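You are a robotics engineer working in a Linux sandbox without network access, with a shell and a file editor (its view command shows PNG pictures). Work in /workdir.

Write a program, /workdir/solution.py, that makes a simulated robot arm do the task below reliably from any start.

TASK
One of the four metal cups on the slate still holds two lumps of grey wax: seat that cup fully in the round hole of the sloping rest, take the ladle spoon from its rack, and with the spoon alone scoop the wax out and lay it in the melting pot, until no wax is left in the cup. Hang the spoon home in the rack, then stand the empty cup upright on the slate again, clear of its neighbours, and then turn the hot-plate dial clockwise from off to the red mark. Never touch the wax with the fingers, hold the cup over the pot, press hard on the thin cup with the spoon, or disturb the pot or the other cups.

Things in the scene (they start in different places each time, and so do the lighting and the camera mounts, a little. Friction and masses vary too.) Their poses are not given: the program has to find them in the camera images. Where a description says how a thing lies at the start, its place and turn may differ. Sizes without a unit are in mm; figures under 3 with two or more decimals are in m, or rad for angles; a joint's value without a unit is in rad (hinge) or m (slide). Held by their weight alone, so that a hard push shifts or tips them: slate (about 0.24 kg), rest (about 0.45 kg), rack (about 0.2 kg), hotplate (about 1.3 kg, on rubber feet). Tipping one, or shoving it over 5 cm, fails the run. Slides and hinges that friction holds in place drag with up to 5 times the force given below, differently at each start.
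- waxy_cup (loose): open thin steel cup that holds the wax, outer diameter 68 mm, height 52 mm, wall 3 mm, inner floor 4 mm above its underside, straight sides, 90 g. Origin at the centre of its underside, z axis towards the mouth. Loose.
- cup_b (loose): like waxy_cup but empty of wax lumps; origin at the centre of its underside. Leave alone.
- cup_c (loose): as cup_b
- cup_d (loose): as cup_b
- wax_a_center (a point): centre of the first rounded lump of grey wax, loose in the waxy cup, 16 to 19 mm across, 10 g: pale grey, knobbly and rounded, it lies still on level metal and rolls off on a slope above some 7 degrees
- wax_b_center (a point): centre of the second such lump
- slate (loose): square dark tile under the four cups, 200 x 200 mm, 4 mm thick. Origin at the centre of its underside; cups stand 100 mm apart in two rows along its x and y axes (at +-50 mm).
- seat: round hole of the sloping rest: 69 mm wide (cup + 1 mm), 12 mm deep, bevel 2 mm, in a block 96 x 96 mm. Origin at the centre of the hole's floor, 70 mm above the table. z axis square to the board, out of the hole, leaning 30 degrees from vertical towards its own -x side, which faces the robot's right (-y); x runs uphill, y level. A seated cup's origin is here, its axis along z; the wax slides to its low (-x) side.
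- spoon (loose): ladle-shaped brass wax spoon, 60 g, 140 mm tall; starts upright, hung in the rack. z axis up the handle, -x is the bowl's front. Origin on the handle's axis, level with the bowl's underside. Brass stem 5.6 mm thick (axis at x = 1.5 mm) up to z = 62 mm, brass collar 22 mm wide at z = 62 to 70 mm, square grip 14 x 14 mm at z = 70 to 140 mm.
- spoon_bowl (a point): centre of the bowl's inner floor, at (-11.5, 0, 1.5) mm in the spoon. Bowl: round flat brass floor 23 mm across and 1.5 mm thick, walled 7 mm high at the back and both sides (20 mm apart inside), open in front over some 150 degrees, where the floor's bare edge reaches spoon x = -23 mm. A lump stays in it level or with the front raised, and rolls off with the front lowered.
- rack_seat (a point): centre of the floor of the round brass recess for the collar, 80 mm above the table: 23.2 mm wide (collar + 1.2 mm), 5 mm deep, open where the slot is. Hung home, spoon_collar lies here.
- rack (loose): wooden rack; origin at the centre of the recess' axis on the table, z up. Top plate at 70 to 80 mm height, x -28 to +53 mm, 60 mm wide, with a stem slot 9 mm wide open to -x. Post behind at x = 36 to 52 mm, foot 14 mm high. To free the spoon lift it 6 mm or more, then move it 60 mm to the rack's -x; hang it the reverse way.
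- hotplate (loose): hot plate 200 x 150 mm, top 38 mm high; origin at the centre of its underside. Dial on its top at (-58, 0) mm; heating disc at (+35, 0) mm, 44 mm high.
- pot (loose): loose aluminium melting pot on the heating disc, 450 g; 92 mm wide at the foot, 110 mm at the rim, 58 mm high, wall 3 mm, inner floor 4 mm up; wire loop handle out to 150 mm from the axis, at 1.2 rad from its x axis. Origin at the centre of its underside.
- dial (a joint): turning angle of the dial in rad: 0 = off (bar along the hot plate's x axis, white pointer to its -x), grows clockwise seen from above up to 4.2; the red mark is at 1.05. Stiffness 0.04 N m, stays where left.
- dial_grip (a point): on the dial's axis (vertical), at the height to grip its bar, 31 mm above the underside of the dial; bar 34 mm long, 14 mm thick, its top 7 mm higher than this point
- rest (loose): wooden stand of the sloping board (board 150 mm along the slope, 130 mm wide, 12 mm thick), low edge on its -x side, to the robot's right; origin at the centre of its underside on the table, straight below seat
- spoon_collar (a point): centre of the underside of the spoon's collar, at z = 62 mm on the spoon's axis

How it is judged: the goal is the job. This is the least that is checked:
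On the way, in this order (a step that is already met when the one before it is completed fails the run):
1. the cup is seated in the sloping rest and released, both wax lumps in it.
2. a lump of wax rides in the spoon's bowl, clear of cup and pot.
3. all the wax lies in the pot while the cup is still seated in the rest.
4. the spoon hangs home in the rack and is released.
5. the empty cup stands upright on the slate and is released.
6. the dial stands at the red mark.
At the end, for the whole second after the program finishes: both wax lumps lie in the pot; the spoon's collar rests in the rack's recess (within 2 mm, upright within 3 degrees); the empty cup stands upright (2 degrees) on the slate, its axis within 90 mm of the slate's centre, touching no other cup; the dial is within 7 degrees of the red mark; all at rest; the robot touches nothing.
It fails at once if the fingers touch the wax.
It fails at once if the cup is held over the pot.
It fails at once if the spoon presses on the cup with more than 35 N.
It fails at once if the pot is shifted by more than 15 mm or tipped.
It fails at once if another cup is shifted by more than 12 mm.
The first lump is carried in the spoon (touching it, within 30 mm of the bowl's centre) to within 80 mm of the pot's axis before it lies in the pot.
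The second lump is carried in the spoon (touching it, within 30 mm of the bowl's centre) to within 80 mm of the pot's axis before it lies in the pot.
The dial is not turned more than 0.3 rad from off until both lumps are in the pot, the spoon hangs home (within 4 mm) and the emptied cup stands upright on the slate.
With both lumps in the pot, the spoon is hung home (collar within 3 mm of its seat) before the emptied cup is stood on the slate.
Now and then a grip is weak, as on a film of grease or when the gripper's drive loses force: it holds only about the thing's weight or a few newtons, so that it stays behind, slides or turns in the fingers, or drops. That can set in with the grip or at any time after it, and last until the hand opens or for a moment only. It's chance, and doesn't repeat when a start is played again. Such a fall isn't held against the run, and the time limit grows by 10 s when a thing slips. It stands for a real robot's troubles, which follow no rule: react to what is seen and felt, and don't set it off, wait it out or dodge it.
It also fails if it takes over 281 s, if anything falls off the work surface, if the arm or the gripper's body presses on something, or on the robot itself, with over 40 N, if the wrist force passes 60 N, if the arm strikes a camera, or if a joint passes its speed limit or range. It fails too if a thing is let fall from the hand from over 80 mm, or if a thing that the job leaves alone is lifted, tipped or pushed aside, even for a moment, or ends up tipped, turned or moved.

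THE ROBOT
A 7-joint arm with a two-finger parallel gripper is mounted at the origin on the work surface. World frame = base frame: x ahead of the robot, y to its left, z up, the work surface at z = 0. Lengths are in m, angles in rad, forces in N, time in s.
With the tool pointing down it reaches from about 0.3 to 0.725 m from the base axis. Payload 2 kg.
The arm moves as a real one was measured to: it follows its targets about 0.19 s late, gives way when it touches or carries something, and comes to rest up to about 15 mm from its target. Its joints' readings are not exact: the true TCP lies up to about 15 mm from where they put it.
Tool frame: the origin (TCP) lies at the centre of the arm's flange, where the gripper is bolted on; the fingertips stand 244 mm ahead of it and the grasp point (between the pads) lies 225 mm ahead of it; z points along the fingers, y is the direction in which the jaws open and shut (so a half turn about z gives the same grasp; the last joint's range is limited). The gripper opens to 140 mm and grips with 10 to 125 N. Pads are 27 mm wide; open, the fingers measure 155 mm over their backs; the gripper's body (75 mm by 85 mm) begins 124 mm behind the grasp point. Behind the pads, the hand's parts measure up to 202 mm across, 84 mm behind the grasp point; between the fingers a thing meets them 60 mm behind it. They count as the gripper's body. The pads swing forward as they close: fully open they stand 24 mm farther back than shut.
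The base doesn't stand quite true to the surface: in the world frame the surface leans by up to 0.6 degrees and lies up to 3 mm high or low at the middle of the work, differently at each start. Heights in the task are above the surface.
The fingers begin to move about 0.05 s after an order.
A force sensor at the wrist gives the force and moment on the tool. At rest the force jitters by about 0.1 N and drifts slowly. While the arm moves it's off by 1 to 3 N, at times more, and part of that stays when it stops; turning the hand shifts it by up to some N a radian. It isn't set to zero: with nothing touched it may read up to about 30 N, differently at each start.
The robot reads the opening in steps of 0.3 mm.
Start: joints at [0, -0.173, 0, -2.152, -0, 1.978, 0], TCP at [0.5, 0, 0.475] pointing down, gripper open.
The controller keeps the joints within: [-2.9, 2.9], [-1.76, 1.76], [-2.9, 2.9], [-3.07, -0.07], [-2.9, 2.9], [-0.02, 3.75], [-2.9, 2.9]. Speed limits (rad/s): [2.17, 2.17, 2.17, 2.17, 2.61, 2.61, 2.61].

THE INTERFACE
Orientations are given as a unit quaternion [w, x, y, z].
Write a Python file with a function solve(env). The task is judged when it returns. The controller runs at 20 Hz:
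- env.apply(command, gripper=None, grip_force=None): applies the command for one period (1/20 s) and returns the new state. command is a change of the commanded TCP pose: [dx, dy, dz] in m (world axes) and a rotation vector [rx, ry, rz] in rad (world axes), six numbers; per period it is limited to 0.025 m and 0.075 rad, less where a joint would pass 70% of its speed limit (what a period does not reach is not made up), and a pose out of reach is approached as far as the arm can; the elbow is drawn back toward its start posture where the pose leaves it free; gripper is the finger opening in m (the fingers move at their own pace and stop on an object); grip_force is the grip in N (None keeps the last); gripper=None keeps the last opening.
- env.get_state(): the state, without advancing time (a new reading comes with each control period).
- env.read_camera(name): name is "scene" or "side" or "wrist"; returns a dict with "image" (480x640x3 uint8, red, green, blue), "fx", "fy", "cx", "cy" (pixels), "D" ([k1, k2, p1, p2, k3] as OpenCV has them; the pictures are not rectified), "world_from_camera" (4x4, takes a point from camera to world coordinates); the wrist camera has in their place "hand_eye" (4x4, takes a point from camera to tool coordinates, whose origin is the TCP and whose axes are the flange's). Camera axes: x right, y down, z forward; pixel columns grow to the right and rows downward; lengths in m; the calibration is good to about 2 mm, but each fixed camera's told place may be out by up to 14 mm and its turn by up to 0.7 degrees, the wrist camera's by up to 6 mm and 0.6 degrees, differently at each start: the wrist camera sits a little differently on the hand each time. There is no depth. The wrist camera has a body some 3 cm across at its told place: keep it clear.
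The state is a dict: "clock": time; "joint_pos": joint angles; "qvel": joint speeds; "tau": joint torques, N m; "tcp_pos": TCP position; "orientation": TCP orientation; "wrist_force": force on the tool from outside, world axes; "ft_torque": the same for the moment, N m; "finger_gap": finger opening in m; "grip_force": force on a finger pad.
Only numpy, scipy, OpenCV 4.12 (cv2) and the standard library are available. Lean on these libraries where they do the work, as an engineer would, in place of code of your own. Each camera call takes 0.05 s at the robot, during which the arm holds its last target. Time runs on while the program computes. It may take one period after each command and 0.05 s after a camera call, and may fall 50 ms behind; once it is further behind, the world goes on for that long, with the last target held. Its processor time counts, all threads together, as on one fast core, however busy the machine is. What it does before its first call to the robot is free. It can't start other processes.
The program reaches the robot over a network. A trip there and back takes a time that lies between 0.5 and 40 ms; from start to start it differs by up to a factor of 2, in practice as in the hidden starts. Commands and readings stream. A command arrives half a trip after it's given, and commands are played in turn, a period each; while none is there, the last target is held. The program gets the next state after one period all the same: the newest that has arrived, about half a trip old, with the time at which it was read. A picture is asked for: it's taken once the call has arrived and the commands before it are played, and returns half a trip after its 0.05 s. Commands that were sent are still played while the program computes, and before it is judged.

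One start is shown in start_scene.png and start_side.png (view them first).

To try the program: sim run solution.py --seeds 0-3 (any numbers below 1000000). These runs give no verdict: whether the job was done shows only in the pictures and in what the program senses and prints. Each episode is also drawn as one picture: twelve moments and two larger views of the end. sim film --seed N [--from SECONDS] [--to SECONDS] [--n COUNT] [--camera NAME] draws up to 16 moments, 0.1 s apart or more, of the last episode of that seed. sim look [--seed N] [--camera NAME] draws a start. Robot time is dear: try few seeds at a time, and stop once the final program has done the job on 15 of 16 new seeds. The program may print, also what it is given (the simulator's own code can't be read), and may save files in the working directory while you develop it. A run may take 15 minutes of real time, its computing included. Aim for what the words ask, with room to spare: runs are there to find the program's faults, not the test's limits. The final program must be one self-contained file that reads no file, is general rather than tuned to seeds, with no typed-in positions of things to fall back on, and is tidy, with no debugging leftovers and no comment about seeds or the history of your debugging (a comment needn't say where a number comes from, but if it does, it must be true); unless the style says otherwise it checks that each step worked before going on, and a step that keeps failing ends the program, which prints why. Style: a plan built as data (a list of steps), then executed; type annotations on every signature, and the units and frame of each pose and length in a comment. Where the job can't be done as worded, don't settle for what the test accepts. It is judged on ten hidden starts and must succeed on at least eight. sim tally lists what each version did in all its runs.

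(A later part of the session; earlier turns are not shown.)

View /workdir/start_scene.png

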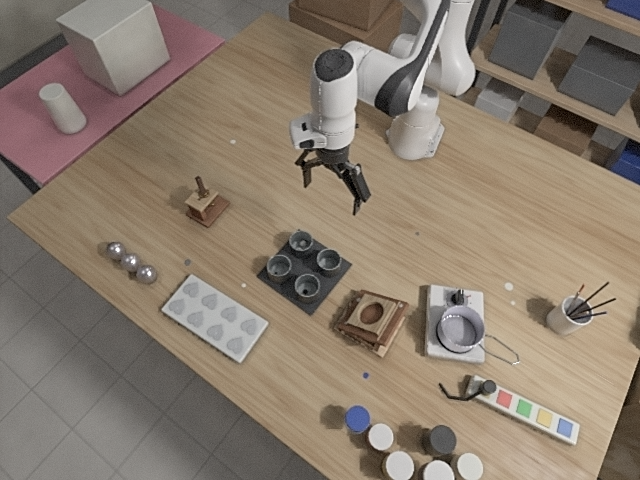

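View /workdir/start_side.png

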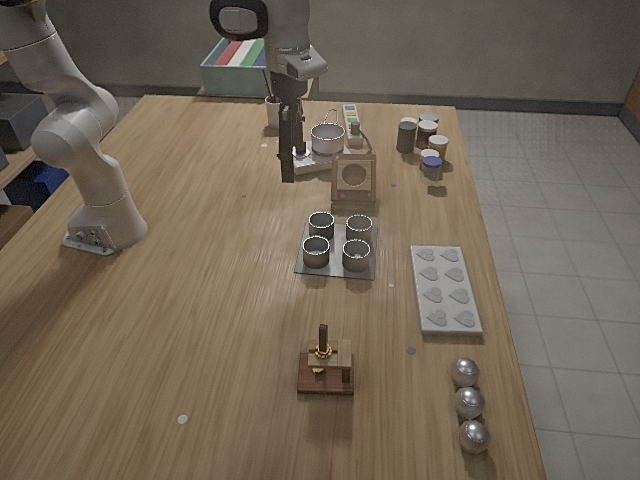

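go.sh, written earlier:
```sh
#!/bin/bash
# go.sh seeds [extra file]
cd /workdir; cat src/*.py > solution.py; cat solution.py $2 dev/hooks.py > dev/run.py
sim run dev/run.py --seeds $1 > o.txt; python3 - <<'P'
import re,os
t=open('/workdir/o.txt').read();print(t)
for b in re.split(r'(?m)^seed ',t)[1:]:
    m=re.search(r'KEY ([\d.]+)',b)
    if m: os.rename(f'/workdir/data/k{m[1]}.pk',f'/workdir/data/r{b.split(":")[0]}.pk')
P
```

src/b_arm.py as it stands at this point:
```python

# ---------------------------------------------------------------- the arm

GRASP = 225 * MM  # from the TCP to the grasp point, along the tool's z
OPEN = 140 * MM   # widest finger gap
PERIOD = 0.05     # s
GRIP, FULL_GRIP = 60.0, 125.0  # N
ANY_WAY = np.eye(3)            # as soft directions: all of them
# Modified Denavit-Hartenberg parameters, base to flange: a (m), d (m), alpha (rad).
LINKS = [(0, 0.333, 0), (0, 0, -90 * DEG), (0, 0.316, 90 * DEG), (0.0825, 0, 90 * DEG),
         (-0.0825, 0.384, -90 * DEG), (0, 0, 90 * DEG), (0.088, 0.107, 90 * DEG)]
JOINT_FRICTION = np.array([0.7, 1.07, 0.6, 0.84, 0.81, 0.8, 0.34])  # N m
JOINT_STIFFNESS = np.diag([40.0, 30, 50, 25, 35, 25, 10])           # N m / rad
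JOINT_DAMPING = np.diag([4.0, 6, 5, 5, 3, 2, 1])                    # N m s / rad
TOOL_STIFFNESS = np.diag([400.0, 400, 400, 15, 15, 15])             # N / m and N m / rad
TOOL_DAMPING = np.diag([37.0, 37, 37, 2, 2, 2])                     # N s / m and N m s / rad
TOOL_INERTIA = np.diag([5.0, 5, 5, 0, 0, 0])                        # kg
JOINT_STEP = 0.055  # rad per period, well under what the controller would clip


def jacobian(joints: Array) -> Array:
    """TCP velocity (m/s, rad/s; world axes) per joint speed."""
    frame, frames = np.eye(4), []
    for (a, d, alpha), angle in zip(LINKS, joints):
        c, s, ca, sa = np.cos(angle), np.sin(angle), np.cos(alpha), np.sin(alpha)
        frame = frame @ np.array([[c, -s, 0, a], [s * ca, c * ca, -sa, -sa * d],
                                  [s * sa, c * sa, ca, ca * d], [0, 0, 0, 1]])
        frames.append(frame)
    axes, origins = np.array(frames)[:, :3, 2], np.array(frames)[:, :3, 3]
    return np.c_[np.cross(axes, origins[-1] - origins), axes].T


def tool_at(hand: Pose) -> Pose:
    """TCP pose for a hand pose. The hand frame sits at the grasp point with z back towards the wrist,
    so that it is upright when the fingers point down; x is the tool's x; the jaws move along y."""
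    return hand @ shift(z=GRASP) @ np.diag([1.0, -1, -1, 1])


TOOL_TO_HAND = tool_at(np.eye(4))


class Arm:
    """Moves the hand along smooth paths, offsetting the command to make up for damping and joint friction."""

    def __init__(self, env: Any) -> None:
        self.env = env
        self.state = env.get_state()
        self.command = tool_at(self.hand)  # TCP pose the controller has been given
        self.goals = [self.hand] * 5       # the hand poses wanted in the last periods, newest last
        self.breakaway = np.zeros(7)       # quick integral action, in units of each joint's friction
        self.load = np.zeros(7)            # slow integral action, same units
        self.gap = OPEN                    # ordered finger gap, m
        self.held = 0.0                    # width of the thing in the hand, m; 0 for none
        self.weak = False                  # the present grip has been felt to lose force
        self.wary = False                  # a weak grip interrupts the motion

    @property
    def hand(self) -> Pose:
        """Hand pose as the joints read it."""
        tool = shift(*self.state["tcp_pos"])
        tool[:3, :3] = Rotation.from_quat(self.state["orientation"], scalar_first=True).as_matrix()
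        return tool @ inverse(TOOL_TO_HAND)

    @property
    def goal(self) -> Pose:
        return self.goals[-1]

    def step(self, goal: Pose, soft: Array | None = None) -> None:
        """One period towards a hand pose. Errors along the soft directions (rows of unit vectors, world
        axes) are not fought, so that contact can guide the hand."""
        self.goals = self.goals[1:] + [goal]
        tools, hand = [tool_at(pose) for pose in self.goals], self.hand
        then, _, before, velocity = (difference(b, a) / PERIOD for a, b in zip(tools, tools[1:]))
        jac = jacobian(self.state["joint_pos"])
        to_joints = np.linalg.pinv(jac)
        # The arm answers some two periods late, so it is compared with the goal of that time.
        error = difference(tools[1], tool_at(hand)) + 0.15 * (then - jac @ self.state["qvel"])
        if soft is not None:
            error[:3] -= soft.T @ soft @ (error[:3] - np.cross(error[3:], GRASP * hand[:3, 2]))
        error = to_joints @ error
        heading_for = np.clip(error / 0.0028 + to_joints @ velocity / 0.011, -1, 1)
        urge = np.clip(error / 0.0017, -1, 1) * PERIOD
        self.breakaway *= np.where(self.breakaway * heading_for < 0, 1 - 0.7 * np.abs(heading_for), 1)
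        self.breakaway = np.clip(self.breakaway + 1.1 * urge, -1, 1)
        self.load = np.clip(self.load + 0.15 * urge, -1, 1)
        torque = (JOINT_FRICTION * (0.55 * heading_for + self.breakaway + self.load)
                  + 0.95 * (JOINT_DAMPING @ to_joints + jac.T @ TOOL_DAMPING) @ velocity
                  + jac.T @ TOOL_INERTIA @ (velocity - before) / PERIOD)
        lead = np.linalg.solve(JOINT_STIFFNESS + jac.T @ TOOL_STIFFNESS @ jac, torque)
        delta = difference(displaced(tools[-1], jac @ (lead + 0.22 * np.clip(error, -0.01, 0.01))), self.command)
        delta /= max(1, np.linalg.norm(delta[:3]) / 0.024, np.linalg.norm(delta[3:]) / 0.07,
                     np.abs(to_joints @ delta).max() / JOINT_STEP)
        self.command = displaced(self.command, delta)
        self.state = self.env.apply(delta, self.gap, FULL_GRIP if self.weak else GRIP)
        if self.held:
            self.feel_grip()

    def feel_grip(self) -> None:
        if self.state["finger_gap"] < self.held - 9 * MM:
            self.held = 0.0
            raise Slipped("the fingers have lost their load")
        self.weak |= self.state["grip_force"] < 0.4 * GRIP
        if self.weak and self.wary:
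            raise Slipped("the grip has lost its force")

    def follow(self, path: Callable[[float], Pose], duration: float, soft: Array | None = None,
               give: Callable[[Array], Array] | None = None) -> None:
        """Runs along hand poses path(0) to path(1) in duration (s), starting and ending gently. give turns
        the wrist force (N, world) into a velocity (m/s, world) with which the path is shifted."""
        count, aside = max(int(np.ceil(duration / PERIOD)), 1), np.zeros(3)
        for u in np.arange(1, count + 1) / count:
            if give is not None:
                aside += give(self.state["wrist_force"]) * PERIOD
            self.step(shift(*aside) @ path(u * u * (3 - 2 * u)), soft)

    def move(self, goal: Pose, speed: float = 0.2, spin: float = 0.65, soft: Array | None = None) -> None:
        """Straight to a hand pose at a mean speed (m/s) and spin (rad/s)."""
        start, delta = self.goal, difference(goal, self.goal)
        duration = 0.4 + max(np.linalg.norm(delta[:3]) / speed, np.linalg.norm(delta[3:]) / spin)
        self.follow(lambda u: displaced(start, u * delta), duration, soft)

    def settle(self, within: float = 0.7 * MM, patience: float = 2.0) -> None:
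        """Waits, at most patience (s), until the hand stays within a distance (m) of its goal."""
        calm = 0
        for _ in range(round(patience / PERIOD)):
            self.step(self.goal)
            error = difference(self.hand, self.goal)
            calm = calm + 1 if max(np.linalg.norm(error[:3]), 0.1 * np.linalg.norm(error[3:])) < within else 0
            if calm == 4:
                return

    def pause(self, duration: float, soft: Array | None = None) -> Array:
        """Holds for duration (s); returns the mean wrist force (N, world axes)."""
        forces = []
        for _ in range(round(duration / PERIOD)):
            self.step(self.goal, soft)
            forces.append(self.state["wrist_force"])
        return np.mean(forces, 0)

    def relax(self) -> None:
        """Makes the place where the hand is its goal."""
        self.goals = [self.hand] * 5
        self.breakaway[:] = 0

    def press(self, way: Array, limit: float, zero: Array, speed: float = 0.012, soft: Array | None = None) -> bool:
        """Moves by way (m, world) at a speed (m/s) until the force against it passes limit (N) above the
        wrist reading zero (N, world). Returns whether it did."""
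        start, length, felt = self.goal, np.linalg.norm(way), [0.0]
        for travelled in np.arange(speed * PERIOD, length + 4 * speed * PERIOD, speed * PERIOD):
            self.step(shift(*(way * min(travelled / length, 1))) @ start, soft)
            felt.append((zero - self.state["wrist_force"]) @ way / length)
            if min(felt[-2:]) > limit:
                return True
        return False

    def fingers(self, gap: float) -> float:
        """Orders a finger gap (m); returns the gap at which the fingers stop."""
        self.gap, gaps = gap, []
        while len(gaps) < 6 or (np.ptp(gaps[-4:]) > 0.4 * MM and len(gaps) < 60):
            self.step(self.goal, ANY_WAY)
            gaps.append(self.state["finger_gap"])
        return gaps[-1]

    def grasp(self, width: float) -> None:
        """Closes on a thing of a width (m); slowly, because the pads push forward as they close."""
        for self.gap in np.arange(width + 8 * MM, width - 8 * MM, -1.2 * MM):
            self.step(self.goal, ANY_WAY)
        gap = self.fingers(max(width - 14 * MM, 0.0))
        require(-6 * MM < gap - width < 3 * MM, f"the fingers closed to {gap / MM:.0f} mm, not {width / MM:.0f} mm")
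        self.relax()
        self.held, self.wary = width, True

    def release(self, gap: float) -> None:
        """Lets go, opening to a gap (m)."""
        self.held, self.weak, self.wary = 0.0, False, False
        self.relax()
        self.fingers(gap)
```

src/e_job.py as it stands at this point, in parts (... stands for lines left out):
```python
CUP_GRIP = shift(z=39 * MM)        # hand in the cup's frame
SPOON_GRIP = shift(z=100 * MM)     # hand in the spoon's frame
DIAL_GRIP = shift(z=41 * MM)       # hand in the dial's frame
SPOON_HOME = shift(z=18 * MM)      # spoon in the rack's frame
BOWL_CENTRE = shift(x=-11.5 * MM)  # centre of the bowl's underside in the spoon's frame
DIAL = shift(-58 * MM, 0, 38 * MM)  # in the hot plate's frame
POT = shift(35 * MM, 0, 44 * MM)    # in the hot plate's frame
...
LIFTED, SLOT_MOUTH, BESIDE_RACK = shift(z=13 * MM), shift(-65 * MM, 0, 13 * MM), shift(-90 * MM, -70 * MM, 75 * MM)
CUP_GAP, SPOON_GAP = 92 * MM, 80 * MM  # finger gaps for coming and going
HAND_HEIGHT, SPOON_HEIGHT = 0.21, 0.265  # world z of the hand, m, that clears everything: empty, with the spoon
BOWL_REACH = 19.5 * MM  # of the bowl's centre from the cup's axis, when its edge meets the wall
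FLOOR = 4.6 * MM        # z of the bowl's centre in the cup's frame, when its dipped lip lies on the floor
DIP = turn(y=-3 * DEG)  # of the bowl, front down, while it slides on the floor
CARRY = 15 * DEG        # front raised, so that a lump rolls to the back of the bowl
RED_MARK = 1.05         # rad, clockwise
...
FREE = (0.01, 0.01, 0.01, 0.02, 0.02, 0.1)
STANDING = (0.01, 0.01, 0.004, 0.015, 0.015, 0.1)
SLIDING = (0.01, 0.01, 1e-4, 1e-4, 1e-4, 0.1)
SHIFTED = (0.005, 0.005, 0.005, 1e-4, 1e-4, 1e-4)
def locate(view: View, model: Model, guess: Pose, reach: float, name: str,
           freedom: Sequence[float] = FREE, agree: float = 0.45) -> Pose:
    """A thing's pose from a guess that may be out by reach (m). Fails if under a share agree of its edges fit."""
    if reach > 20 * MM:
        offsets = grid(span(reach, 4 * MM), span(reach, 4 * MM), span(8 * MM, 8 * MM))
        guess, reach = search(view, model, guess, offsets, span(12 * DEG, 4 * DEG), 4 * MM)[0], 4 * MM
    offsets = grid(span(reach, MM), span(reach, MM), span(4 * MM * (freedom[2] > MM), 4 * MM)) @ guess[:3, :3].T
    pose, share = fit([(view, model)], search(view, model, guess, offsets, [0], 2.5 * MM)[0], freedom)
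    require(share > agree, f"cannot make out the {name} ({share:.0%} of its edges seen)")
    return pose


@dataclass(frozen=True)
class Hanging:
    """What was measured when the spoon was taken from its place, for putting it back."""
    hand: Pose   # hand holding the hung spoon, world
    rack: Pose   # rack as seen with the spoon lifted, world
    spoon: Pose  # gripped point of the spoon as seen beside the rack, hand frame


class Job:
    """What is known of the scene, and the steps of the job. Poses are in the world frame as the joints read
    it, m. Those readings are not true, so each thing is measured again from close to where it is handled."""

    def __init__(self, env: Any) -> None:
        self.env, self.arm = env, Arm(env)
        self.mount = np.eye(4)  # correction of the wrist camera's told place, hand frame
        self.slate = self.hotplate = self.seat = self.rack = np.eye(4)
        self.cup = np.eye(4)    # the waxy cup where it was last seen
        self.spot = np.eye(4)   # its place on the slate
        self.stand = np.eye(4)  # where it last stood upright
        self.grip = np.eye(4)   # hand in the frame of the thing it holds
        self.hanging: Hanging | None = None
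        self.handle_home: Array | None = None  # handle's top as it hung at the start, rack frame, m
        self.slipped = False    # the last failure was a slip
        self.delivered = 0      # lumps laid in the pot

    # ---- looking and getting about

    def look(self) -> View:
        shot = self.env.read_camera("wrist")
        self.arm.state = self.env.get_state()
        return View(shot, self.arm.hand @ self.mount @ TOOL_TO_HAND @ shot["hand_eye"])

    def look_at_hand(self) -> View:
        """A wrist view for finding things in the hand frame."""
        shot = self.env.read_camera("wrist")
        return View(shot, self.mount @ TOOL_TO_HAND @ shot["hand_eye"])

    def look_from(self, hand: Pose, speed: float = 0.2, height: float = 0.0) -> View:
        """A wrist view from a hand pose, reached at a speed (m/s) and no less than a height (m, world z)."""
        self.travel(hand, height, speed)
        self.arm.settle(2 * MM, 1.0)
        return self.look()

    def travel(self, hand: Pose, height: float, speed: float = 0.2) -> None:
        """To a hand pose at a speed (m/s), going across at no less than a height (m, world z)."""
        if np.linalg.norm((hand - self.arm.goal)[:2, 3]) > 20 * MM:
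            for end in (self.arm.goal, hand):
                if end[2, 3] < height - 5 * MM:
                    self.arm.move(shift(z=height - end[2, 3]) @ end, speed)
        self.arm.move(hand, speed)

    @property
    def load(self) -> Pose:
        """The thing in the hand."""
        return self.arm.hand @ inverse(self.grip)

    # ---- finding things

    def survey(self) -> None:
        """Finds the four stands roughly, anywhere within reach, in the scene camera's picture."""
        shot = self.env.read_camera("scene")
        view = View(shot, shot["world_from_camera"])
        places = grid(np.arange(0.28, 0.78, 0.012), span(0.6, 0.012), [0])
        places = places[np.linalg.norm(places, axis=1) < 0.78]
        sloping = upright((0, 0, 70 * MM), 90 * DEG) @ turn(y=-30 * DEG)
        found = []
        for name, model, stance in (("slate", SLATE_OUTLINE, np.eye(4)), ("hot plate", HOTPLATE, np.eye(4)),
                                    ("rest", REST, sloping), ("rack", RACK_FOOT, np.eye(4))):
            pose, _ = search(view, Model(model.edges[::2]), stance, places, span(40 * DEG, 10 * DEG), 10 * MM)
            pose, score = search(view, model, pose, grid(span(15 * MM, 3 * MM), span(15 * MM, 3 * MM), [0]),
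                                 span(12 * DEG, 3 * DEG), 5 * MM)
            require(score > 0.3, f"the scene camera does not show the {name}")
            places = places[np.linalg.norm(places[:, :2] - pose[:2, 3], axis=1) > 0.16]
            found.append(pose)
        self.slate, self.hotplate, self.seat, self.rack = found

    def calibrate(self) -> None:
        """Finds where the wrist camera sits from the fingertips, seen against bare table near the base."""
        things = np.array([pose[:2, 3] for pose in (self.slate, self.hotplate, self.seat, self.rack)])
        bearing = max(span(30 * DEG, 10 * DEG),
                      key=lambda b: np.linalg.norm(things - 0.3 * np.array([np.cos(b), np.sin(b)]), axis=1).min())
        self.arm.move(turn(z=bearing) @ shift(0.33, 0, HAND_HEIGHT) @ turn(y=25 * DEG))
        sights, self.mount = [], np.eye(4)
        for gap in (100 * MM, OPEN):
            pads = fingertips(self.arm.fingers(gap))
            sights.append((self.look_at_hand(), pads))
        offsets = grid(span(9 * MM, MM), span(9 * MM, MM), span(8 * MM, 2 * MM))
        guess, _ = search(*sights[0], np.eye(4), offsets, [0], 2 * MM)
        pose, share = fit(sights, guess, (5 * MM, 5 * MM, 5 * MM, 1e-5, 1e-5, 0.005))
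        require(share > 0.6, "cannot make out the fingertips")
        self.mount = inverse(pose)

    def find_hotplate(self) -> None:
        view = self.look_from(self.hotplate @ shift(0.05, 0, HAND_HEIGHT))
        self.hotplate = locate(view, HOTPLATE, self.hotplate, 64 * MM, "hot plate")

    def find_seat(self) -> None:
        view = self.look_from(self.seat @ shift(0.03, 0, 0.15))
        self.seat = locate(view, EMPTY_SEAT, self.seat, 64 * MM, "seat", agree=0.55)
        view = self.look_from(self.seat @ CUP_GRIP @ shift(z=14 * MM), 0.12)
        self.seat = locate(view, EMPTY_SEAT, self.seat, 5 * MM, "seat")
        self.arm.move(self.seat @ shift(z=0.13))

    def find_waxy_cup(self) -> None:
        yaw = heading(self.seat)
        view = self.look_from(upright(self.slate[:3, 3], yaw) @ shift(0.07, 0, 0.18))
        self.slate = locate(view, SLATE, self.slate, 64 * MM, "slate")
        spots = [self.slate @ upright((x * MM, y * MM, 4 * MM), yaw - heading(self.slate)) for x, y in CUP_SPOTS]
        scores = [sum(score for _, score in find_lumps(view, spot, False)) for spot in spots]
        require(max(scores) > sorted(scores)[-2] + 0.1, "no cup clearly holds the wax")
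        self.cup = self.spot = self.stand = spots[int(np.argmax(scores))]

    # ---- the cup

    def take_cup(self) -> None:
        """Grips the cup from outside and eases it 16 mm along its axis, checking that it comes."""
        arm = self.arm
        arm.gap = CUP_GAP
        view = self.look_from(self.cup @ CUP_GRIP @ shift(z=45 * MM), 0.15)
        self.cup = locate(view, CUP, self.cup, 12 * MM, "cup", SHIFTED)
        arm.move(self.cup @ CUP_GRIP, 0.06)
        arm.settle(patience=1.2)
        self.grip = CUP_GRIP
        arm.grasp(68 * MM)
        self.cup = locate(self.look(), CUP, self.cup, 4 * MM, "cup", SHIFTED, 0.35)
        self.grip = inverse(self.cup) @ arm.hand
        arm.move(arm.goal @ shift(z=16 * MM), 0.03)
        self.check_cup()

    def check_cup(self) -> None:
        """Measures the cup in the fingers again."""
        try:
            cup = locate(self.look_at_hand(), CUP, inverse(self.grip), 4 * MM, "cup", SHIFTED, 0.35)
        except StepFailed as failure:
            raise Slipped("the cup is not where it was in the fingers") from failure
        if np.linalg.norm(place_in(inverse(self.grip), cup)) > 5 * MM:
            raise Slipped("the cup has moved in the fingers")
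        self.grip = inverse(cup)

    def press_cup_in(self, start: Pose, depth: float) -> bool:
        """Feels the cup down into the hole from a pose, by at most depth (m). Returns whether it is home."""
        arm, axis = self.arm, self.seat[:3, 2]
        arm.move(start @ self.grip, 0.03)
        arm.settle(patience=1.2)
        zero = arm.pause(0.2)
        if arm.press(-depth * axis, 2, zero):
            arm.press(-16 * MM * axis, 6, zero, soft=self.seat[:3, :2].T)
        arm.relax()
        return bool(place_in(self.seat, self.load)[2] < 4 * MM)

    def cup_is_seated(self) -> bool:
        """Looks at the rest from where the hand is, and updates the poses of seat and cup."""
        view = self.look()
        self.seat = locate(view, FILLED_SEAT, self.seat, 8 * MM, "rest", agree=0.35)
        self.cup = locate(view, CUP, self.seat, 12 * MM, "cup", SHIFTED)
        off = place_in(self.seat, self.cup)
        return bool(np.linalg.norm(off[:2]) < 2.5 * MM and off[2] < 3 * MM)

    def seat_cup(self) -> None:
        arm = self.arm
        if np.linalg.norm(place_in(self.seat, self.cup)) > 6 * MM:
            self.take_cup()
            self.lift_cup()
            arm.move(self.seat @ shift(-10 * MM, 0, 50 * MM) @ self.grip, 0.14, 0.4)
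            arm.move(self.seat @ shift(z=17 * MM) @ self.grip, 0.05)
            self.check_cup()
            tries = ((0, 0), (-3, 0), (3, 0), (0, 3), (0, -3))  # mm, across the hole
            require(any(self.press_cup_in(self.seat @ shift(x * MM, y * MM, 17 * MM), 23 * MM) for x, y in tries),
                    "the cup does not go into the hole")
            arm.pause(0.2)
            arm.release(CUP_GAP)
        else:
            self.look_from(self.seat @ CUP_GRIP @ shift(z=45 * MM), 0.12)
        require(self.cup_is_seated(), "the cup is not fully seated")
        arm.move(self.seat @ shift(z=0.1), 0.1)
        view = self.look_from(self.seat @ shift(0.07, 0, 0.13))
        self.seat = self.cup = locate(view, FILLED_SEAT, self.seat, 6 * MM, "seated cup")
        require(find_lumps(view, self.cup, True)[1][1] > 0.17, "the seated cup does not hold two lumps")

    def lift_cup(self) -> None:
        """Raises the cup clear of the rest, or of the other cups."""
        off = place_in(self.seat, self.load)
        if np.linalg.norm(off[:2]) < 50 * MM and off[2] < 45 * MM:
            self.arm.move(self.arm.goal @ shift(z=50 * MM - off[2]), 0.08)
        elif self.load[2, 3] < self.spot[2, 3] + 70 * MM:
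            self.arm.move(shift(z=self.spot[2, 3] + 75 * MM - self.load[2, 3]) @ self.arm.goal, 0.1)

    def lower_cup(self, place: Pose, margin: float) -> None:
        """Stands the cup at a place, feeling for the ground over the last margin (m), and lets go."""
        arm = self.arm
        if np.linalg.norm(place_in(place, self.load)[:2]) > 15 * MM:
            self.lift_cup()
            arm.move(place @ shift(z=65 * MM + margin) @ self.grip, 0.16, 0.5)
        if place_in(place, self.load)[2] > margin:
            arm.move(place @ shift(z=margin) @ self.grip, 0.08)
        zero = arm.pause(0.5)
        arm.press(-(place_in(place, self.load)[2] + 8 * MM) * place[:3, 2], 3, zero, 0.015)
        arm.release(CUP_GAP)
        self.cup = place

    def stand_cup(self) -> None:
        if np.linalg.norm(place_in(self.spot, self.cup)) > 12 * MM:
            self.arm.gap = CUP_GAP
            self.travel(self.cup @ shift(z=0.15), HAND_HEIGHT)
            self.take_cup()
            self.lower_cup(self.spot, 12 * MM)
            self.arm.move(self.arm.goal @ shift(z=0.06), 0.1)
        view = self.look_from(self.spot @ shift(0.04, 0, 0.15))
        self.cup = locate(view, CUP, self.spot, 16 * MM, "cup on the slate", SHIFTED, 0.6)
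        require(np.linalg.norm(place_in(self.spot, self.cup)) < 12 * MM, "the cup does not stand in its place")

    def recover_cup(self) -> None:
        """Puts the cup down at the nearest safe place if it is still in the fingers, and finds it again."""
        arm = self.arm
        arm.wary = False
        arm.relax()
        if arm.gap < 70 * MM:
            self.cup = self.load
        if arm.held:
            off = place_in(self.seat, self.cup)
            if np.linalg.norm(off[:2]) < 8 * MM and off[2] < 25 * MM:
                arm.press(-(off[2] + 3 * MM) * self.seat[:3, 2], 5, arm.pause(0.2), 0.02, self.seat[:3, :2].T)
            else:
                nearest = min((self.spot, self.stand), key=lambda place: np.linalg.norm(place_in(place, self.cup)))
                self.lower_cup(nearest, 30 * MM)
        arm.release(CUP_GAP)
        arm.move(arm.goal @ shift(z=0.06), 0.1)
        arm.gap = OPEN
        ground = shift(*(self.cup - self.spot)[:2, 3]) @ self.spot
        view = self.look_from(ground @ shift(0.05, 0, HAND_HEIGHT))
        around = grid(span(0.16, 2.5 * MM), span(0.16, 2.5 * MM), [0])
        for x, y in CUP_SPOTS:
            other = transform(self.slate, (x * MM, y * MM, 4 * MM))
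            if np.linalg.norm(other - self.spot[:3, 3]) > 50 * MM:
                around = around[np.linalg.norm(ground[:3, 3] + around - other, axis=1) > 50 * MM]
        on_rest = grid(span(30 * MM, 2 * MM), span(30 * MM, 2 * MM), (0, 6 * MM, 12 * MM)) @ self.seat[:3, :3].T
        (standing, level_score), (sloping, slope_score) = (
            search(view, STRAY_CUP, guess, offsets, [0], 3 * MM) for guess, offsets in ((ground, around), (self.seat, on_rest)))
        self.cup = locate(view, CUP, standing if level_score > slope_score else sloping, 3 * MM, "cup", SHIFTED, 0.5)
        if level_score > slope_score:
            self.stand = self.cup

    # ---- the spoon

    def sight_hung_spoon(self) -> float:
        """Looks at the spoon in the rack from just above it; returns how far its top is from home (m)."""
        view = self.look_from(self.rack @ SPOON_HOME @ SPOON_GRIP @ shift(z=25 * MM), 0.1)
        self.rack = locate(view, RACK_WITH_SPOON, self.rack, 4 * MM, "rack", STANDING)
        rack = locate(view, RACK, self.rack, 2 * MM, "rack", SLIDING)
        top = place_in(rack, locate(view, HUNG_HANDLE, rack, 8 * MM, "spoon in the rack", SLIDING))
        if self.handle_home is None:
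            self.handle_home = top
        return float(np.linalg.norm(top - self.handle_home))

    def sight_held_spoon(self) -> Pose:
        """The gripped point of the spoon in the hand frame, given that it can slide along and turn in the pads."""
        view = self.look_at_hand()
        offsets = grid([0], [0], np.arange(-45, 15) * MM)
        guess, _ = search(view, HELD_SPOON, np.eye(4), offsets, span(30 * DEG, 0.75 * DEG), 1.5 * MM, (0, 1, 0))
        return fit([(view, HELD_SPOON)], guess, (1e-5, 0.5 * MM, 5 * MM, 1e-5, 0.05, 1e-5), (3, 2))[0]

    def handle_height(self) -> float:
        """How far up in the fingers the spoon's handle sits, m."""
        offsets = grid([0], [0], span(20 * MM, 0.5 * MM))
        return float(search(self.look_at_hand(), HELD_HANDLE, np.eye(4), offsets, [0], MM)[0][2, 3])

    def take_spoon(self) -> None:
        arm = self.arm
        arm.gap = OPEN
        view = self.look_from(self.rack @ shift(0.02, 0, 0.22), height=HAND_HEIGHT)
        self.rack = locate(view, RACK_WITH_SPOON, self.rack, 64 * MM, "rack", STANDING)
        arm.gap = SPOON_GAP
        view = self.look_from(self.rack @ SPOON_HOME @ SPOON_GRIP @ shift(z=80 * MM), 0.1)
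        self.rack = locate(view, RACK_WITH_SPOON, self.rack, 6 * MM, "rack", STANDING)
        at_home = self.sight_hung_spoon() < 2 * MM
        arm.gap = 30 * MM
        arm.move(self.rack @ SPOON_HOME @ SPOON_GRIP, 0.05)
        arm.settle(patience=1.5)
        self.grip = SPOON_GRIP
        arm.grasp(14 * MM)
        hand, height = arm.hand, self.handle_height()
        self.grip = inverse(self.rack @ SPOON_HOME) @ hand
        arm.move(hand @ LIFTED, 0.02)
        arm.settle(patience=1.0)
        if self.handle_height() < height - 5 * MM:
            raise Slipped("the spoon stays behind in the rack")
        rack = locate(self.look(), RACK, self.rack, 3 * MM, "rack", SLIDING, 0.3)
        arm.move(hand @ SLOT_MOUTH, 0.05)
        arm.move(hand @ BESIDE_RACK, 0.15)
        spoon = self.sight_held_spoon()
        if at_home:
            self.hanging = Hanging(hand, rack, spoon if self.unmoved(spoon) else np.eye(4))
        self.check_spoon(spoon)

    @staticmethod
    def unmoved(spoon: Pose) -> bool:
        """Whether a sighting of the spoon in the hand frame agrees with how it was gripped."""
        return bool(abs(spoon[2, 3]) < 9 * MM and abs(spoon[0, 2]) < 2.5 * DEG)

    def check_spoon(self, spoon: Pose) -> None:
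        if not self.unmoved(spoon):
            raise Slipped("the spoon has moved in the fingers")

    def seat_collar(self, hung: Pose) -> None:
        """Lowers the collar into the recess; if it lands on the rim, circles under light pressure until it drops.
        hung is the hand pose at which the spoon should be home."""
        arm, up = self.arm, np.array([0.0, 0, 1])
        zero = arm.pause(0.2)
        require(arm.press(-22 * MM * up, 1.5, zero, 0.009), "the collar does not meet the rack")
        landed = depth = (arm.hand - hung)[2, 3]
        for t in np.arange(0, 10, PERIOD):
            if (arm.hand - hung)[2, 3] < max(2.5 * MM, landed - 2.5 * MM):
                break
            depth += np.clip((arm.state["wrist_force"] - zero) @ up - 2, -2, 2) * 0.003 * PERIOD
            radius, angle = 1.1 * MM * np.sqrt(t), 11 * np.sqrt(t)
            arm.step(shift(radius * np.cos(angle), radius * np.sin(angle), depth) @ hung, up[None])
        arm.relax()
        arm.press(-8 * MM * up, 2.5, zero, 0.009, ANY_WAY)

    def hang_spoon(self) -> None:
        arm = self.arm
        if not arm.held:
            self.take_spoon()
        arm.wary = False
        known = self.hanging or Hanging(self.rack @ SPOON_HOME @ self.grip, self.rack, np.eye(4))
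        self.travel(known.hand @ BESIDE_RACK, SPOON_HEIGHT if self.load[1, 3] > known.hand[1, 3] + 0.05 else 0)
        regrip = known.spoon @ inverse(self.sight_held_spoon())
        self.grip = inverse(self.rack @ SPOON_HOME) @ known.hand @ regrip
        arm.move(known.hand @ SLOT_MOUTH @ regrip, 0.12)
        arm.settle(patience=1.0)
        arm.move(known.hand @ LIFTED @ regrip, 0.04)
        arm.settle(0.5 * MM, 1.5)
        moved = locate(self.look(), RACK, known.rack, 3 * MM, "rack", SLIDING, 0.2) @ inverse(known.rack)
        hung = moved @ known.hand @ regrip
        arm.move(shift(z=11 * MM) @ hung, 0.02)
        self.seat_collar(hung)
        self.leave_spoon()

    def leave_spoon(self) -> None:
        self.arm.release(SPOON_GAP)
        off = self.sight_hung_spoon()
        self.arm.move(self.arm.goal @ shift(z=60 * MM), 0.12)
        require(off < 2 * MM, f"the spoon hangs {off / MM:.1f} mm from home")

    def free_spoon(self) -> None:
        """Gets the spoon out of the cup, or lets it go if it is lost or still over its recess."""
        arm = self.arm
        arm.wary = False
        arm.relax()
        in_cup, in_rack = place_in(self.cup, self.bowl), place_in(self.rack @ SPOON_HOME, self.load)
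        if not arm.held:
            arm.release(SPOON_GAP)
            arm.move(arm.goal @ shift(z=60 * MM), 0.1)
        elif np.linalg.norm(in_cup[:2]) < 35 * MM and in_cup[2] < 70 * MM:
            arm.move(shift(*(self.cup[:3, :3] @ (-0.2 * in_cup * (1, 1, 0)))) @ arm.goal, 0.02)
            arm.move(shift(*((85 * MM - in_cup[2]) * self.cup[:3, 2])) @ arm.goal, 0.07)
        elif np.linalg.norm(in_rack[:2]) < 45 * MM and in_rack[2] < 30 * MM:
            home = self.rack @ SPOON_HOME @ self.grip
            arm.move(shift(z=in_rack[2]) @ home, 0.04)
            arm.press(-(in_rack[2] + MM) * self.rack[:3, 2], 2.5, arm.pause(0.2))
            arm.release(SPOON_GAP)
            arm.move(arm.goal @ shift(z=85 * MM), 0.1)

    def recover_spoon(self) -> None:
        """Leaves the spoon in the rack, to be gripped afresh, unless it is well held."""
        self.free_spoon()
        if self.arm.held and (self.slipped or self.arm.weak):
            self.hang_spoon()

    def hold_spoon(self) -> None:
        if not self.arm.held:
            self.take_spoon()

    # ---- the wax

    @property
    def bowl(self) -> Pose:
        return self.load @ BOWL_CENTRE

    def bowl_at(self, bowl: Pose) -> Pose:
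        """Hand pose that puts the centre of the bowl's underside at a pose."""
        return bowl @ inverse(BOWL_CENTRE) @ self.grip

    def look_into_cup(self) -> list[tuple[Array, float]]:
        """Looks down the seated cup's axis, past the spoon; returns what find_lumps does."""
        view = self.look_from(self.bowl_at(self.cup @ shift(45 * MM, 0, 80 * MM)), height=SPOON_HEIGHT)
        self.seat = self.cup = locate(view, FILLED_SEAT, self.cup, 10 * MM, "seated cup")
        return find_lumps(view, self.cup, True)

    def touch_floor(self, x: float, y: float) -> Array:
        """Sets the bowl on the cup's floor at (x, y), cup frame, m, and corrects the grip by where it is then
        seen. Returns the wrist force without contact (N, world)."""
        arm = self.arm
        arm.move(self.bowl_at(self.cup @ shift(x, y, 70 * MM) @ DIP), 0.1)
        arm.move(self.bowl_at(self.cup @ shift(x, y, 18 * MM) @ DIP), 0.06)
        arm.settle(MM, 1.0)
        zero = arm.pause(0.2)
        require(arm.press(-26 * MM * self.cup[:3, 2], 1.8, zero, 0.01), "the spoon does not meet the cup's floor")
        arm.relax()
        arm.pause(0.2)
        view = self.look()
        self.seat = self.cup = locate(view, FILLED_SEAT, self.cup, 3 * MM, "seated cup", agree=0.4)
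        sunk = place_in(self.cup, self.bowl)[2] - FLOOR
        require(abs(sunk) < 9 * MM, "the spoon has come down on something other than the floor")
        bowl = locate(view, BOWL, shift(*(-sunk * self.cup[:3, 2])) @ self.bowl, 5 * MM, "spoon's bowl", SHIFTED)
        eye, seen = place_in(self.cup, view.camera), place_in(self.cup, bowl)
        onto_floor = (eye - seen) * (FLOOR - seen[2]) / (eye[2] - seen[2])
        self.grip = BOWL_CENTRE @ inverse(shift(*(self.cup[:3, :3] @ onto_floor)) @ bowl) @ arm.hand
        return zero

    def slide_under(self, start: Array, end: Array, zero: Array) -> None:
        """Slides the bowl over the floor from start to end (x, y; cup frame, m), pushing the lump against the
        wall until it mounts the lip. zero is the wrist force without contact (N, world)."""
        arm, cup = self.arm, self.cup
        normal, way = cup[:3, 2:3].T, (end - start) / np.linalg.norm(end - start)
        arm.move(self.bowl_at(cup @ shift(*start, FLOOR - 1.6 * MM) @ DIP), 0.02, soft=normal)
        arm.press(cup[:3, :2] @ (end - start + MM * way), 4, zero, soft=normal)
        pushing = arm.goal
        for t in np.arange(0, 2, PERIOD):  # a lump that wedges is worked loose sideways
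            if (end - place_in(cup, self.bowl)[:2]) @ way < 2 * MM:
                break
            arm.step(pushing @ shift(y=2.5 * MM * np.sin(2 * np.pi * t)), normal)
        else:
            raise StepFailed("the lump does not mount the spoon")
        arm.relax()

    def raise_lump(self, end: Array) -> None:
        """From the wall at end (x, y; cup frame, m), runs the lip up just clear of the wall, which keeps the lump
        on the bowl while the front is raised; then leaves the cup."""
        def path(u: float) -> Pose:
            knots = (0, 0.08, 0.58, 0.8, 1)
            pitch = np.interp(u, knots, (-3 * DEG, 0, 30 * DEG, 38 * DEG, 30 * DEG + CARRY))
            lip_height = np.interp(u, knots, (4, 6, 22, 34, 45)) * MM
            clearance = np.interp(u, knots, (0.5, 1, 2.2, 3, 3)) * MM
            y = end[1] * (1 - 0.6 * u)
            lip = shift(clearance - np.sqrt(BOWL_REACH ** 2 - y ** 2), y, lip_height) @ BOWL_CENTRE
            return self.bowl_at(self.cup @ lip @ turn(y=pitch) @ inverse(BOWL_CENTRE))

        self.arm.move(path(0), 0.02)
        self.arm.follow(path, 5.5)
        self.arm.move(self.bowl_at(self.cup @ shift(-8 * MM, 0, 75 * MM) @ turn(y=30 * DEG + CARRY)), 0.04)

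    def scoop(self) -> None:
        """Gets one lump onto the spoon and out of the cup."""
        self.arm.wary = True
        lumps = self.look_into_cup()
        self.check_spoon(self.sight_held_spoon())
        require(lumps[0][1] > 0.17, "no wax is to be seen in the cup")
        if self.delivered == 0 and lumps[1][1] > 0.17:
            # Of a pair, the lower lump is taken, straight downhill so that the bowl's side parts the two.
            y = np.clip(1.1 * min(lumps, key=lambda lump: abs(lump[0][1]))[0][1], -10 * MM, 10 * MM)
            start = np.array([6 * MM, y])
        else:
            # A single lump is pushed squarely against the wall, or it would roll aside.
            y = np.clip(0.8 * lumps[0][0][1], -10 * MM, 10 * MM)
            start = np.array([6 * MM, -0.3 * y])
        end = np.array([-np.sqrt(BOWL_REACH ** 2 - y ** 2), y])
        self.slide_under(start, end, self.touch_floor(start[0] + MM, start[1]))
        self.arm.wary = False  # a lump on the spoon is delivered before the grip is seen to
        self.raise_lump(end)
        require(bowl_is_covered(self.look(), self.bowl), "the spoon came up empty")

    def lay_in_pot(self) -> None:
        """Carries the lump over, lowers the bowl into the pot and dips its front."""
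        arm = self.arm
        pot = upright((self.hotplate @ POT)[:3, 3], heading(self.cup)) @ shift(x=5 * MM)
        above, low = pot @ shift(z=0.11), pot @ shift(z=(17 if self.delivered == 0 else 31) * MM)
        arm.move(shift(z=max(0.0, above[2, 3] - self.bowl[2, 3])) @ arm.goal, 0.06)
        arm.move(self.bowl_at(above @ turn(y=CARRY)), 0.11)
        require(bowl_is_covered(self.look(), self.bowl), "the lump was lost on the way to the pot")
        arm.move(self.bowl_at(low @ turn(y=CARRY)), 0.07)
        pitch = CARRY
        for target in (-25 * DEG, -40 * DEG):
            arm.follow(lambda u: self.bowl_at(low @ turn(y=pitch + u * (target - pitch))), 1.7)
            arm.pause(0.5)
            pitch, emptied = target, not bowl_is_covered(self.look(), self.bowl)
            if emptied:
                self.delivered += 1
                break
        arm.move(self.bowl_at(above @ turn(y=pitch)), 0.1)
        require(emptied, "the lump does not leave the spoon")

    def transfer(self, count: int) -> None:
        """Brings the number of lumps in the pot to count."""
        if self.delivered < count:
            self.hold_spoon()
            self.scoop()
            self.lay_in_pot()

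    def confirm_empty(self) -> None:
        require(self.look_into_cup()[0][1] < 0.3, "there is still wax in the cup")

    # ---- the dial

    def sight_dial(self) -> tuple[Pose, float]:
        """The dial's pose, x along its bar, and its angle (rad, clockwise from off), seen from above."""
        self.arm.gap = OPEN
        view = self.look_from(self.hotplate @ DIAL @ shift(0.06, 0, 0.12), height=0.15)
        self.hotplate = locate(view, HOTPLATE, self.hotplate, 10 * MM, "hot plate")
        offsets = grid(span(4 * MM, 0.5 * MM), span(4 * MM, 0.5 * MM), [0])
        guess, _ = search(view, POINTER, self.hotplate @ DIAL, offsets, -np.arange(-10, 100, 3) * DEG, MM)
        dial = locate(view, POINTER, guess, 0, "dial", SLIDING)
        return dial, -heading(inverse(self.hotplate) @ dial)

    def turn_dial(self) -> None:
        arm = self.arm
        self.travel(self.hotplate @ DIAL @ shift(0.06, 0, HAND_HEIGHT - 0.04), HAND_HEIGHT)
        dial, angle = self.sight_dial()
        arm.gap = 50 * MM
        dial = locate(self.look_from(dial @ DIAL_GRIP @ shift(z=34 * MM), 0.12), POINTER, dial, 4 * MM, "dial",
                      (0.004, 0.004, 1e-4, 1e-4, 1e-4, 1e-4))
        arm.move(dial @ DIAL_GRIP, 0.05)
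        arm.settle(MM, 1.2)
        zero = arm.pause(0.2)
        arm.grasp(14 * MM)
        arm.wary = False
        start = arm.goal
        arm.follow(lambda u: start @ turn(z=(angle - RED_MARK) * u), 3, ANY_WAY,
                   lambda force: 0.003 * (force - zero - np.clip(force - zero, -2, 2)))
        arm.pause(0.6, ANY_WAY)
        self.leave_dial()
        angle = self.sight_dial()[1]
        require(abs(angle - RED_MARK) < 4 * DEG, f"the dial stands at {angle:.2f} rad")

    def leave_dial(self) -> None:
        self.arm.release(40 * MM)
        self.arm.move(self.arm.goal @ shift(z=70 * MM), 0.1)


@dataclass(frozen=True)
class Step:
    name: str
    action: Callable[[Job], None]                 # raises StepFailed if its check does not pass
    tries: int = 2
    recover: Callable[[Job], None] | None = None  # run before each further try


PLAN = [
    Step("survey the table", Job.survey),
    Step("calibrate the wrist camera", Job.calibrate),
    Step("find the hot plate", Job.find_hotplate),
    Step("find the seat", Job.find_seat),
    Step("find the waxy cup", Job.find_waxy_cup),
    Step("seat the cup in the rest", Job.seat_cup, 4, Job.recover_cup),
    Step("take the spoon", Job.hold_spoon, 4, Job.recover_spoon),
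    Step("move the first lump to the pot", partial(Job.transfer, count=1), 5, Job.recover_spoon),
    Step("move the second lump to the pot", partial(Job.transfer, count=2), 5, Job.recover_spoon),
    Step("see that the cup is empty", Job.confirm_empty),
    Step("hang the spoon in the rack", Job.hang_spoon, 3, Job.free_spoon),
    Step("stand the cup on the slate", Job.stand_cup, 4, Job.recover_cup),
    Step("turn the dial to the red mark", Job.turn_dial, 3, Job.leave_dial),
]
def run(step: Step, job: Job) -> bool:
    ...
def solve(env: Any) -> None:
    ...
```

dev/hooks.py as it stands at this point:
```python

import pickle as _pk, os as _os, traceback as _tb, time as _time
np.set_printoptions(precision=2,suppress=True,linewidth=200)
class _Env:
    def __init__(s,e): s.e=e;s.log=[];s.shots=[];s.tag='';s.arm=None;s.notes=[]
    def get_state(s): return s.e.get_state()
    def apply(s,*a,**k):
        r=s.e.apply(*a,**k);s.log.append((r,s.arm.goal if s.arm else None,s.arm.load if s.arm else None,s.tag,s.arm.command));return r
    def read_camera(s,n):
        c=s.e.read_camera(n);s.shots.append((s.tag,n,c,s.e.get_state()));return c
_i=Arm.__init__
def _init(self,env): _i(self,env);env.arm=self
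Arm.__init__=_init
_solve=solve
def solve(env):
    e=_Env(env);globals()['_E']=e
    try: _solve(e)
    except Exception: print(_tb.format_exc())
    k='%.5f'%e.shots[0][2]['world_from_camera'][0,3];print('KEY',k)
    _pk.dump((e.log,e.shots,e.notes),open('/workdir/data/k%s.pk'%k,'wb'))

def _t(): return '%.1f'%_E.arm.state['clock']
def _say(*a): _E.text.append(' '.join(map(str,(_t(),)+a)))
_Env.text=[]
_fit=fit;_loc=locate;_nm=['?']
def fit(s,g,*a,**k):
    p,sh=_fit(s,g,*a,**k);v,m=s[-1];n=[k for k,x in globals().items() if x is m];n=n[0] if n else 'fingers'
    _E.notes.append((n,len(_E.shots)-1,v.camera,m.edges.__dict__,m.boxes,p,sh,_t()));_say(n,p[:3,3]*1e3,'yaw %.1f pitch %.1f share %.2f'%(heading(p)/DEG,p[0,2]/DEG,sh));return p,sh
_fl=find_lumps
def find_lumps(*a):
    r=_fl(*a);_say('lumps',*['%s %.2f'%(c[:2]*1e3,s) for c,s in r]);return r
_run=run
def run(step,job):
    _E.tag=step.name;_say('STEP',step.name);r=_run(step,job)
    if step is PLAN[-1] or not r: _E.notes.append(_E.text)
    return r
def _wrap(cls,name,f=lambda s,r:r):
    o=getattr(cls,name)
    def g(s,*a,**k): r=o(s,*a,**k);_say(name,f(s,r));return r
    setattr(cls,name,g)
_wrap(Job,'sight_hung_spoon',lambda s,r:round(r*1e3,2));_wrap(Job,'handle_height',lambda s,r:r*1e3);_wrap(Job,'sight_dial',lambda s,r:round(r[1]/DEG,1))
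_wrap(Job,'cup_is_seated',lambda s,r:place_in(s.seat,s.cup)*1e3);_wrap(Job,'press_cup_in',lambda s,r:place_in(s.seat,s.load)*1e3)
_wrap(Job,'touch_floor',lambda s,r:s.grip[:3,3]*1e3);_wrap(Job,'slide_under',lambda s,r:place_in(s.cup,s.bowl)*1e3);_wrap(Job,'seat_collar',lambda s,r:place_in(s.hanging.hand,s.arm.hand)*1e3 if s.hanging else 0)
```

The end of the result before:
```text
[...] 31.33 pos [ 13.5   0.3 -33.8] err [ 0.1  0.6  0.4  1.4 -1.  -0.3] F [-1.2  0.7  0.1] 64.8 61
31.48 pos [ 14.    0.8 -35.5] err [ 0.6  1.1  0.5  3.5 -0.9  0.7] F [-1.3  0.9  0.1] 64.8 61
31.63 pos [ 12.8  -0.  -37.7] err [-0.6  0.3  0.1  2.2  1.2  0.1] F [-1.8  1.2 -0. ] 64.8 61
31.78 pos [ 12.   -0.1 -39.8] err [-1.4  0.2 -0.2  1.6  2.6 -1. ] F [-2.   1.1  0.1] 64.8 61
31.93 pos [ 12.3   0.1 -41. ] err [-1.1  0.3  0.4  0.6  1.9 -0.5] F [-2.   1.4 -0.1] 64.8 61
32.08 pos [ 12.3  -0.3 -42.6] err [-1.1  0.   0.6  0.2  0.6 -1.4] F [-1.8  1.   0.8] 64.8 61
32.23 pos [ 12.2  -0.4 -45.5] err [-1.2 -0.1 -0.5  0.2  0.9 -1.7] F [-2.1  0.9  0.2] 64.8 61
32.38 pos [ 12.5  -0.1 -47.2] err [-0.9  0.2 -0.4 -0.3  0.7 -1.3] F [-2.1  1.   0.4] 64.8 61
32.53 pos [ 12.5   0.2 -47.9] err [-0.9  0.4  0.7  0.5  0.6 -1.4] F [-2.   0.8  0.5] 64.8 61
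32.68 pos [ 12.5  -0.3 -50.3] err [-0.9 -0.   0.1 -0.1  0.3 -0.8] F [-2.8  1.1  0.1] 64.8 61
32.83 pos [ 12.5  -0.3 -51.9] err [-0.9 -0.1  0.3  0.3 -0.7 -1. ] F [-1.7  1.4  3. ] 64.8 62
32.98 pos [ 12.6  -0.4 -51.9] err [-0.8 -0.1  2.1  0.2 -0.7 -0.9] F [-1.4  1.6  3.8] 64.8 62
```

```bash
cd /workdir && python3 - <<'E'
import re
def sub(f,a,b):
    t=open(f).read();assert t.count(a)==1,(a,t.count(a));open(f,'w').write(t.replace(a,b))
B='src/b_arm.py';J='src/e_job.py'
t=open(B).read();i=t.index('    def settle');j=t.index('    def pause')
open(B,'w').write(t[:i]+'''    def settle(self, within: float = 0.7 * MM, patience: float = 2.0) -> None:
        """Waits until the hand stays within a distance (m) of its goal; after patience (s), 2.5 mm will do."""
        calm = 0
        for t in np.arange(0, patience + 3, PERIOD):
            self.step(self.goal)
            error = difference(self.hand, self.goal)
            miss = max(np.linalg.norm(error[:3]), 0.1 * np.linalg.norm(error[3:]))
            calm = calm + 1 if miss < within else 0
            if calm == 4 or (t > patience and miss < 2.5 * MM):
                return
            if t > 0.5:  # an error that lasts means that the controller has dropped part of a command
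                error = difference(tool_at(self.hand), tool_at(self.goal))
                self.command = displaced(self.command, 0.08 * (error - np.clip(error, -SLACK, SLACK)))
        raise StepFailed("the arm does not reach its goal")

'''+t[j:])
sub(B,"JOINT_STEP = 0.055  # rad per period, well under what the controller would clip\n","JOINT_STEP = 0.055  # rad per period, well under what the controller would clip\nSLACK = np.repeat([1.2 * MM, 0.004], 3)  # TCP error that friction alone explains, m and rad\n")
sub(J,'''        pot = upright((self.hotplate @ POT)[:3, 3], heading(self.cup)) @ shift(x=5 * MM)
''','''        centre = (self.hotplate @ POT)[:3, 3]
        # The hand leans square to the line from the base, so that the arm need not stretch any further.
        pot = upright(centre, np.arctan2(centre[1], centre[0]) + 90 * DEG) @ shift(x=5 * MM)
''')
sub(J,"arm.move(self.bowl_at(above @ turn(y=CARRY)), 0.11)","arm.move(self.bowl_at(above @ turn(y=CARRY)), 0.11, 0.4)")
sub(J,"tries = ((0, 0), (-3, 0), (3, 0), (0, 3), (0, -3))  # mm, across the hole","tries = ((1, 0), (4, 0), (-2, 0), (1, -3), (1, 3))  # mm, seat frame")
sub(J,"view = self.look_from(self.cup @ CUP_GRIP @ shift(z=45 * MM), 0.15)","view = self.look_from(self.cup @ CUP_GRIP @ shift(z=45 * MM), 0.15, 0.14)")
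sub(J,'''            off = place_in(self.seat, self.cup)
            if np.linalg.norm(off[:2]) < 8 * MM and off[2] < 25 * MM:
                arm.press(-(off[2] + 3 * MM) * self.seat[:3, 2], 5, arm.pause(0.2), 0.02, self.seat[:3, :2].T)
            else:
                nearest = min((self.spot, self.stand), key=lambda place: np.linalg.norm(place_in(place, self.cup)))
                self.lower_cup(nearest, 30 * MM)
''','''            off = place_in(self.seat, self.cup)
            if np.linalg.norm(off[:2]) < 8 * MM and off[2] < 25 * MM:
                arm.press(-(off[2] + 3 * MM) * self.seat[:3, 2], 5, arm.pause(0.2), 0.02, self.seat[:3, :2].T)
                arm.relax()
            if np.linalg.norm(place_in(self.seat, self.load)) > 8 * MM:
                nearest = min((self.spot, self.stand), key=lambda place: np.linalg.norm(place_in(place, self.cup)))
                self.lower_cup(nearest, 30 * MM)
''')
sub(J,'''    # ---- the spoon
''','''    def recover_seating(self) -> None:
        """As recover_cup; then, unless a slip explains the failure, measures the empty seat again."""
        self.recover_cup()
        if not self.slipped and np.linalg.norm(place_in(self.seat, self.cup)) > 0.1:
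            self.find_seat()

    # ---- the spoon
''')
sub(J,"Job.seat_cup, 4, Job.recover_cup","Job.seat_cup, 4, Job.recover_seating")
# hanging, relative to the rack
sub(J,'''    hand: Pose   # hand holding the hung spoon, world
    rack: Pose   # rack as seen with the spoon lifted, world
''','''    hand: Pose   # hand holding the hung spoon, in the frame of the rack as seen with the spoon lifted
''')
sub(J,'''    def sight_hung_spoon(self) -> float:
        """Looks at the spoon in the rack from just above it; returns how far its top is from home (m)."""''','''    def sight_hung_spoon(self) -> Array:
        """Looks at the spoon in the rack from just above it; returns how far its top is from home (rack frame, m)."""''')
sub(J,"return float(np.linalg.norm(top - self.handle_home))","return top - self.handle_home")
sub(J,'''        at_home = self.sight_hung_spoon() < 2 * MM
        arm.gap = 30 * MM
        arm.move(self.rack @ SPOON_HOME @ SPOON_GRIP, 0.05)
''','''        off = self.sight_hung_spoon()
        at_home = np.linalg.norm(off) < 2 * MM
        arm.gap = 30 * MM if at_home else 50 * MM
        arm.move(self.rack @ shift(*(0 if at_home else 0.8) * off) @ SPOON_HOME @ SPOON_GRIP, 0.05)
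''')
sub(J,'''        rack = locate(self.look(), RACK, self.rack, 3 * MM, "rack", SLIDING, 0.3)
        arm.move(hand @ SLOT_MOUTH, 0.05)''','''        self.rack = locate(self.look(), RACK, self.rack, 4 * MM, "rack", SLIDING, 0.3)
        arm.move(hand @ SLOT_MOUTH, 0.05)''')
sub(J,"Hanging(hand, rack, spoon if","Hanging(inverse(self.rack) @ hand, spoon if")
t=open(J).read();i=t.index('        known = self.hanging or');j=t.index('        arm.move(shift(z=11 * MM) @ hung')
open(J,'w').write(t[:i]+'''        known = self.hanging or Hanging(SPOON_HOME @ SPOON_GRIP, np.eye(4))
        hung = self.rack @ known.hand
        self.travel(hung @ BESIDE_RACK, SPOON_HEIGHT if self.load[1, 3] > hung[1, 3] + 0.05 else 0)
        regrip = known.spoon @ inverse(self.sight_held_spoon())
        self.grip = inverse(SPOON_HOME) @ known.hand @ regrip
        arm.move(hung @ SLOT_MOUTH @ regrip, 0.12)
        arm.settle(patience=1.5)
        arm.move(hung @ LIFTED @ regrip, 0.04)
        arm.settle(0.5 * MM, 1.5)
        self.rack = locate(self.look(), RACK, self.rack, 5 * MM, "rack", SLIDING, 0.3)
        hung = self.rack @ known.hand @ regrip
'''+t[j:])
sub(J,'''            radius, angle = 1.1 * MM * np.sqrt(t), 11 * np.sqrt(t)
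            arm.step(shift(radius * np.cos(angle), radius * np.sin(angle), depth) @ hung, up[None])''','''            radius, angle = np.sqrt(t) * MM, 11 * np.sqrt(t)
            aside = self.rack[:3, :2] @ (1.5 * radius * np.cos(angle), 0.8 * radius * np.sin(angle))  # along the slot
            arm.step(shift(*(aside + depth * up)) @ hung, up[None])''')
sub(J,"off = self.sight_hung_spoon()\n        self.arm.move","off = np.linalg.norm(self.sight_hung_spoon())\n        self.arm.move")
H='dev/hooks.py'
sub(H,"round(r*1e3,2));_wrap(Job,'handle","r*1e3);_wrap(Job,'handle")
sub(H,"place_in(s.hanging.hand,","place_in(s.rack@s.hanging.hand,")
E
grep -n "hanging" src/e_job.py; dev/go.sh 6,8
```

```text
59:        self.hanging: Hanging | None = None
338:            self.hanging = Hanging(inverse(self.rack) @ hand, spoon if self.unmoved(spoon) else np.eye(4))
372:        known = self.hanging or Hanging(SPOON_HOME @ SPOON_GRIP, np.eye(4))
seed 6: ran (114.52 s, 2.76 s of it while the program computed)
  peaks (forces smoothed over 0.04 s; joint_speed as a share of its limit): {'wrist_N': 6.71, 'joint_speed': 0.47}
  printed:
    23.3 s: seat the cup in the rest: the grip has lost its force
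    78.1 s: move the first lump to the pot: the lump does not mount the spoon
    109.3 s: move the second lump to the pot: no wax is to be seen in the cup
    110.2 s: move the second lump to the pot: no wax is to be seen in the cup
    111.1 s: move the second lump to the pot: no wax is to be seen in the cup
    112.0 s: move the second lump to the pot: no wax is to be seen in the cup
    113.0 s: move the second lump to the pot: no wax is to be seen in the cup
    Stopping: could not move the second lump to the pot in 5 tries.
    KEY 1.02249
seed 8: stopped at 184.66 s: the program stopped with an error, or used up its computing time (184.66 s, 4.27 s of it while the program computed)
  peaks (forces smoothed over 0.04 s; joint_speed as a share of its limit): {'wrist_N': 7.03, 'joint_speed': 0.47}
  printed:
    Traceback (most recent call last):
      File "/workdir/dev/run.py", line 1178, in solve
        _pk.dump((e.log,e.shots,e.notes),open('/workdir/data/k%s.pk'%k,'wb'))
        ~~~~~~~~^^^^^^^^^^^^^^^^^^^^^^^^^^^^^^^^^^^^^^^^^^^^^^^^^^^^^^^^^^^^^
    OSError: [Errno 27] File too large
    42.8 s: take the spoon: the grip has lost its force
    61.2 s: move the first lump to the pot: the spoon has moved in the fingers
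    92.8 s: move the first lump to the pot: the spoon has moved in the fingers
    123.3 s: move the first lump to the pot: the spoon has moved in the fingers
    152.4 s: move the first lump to the pot: the spoon has moved in the fingers
    184.5 s: move the first lump to the pot: the spoon has moved in the fingers
    Stopping: could not move the first lump to the pot in 5 tries.
    KEY 1.05086
seed 6 drawn, picture: /workdir/pics/film_48_6.png
seed 8 drawn, picture: /workdir/pics/film_48_8.png
2 run
```

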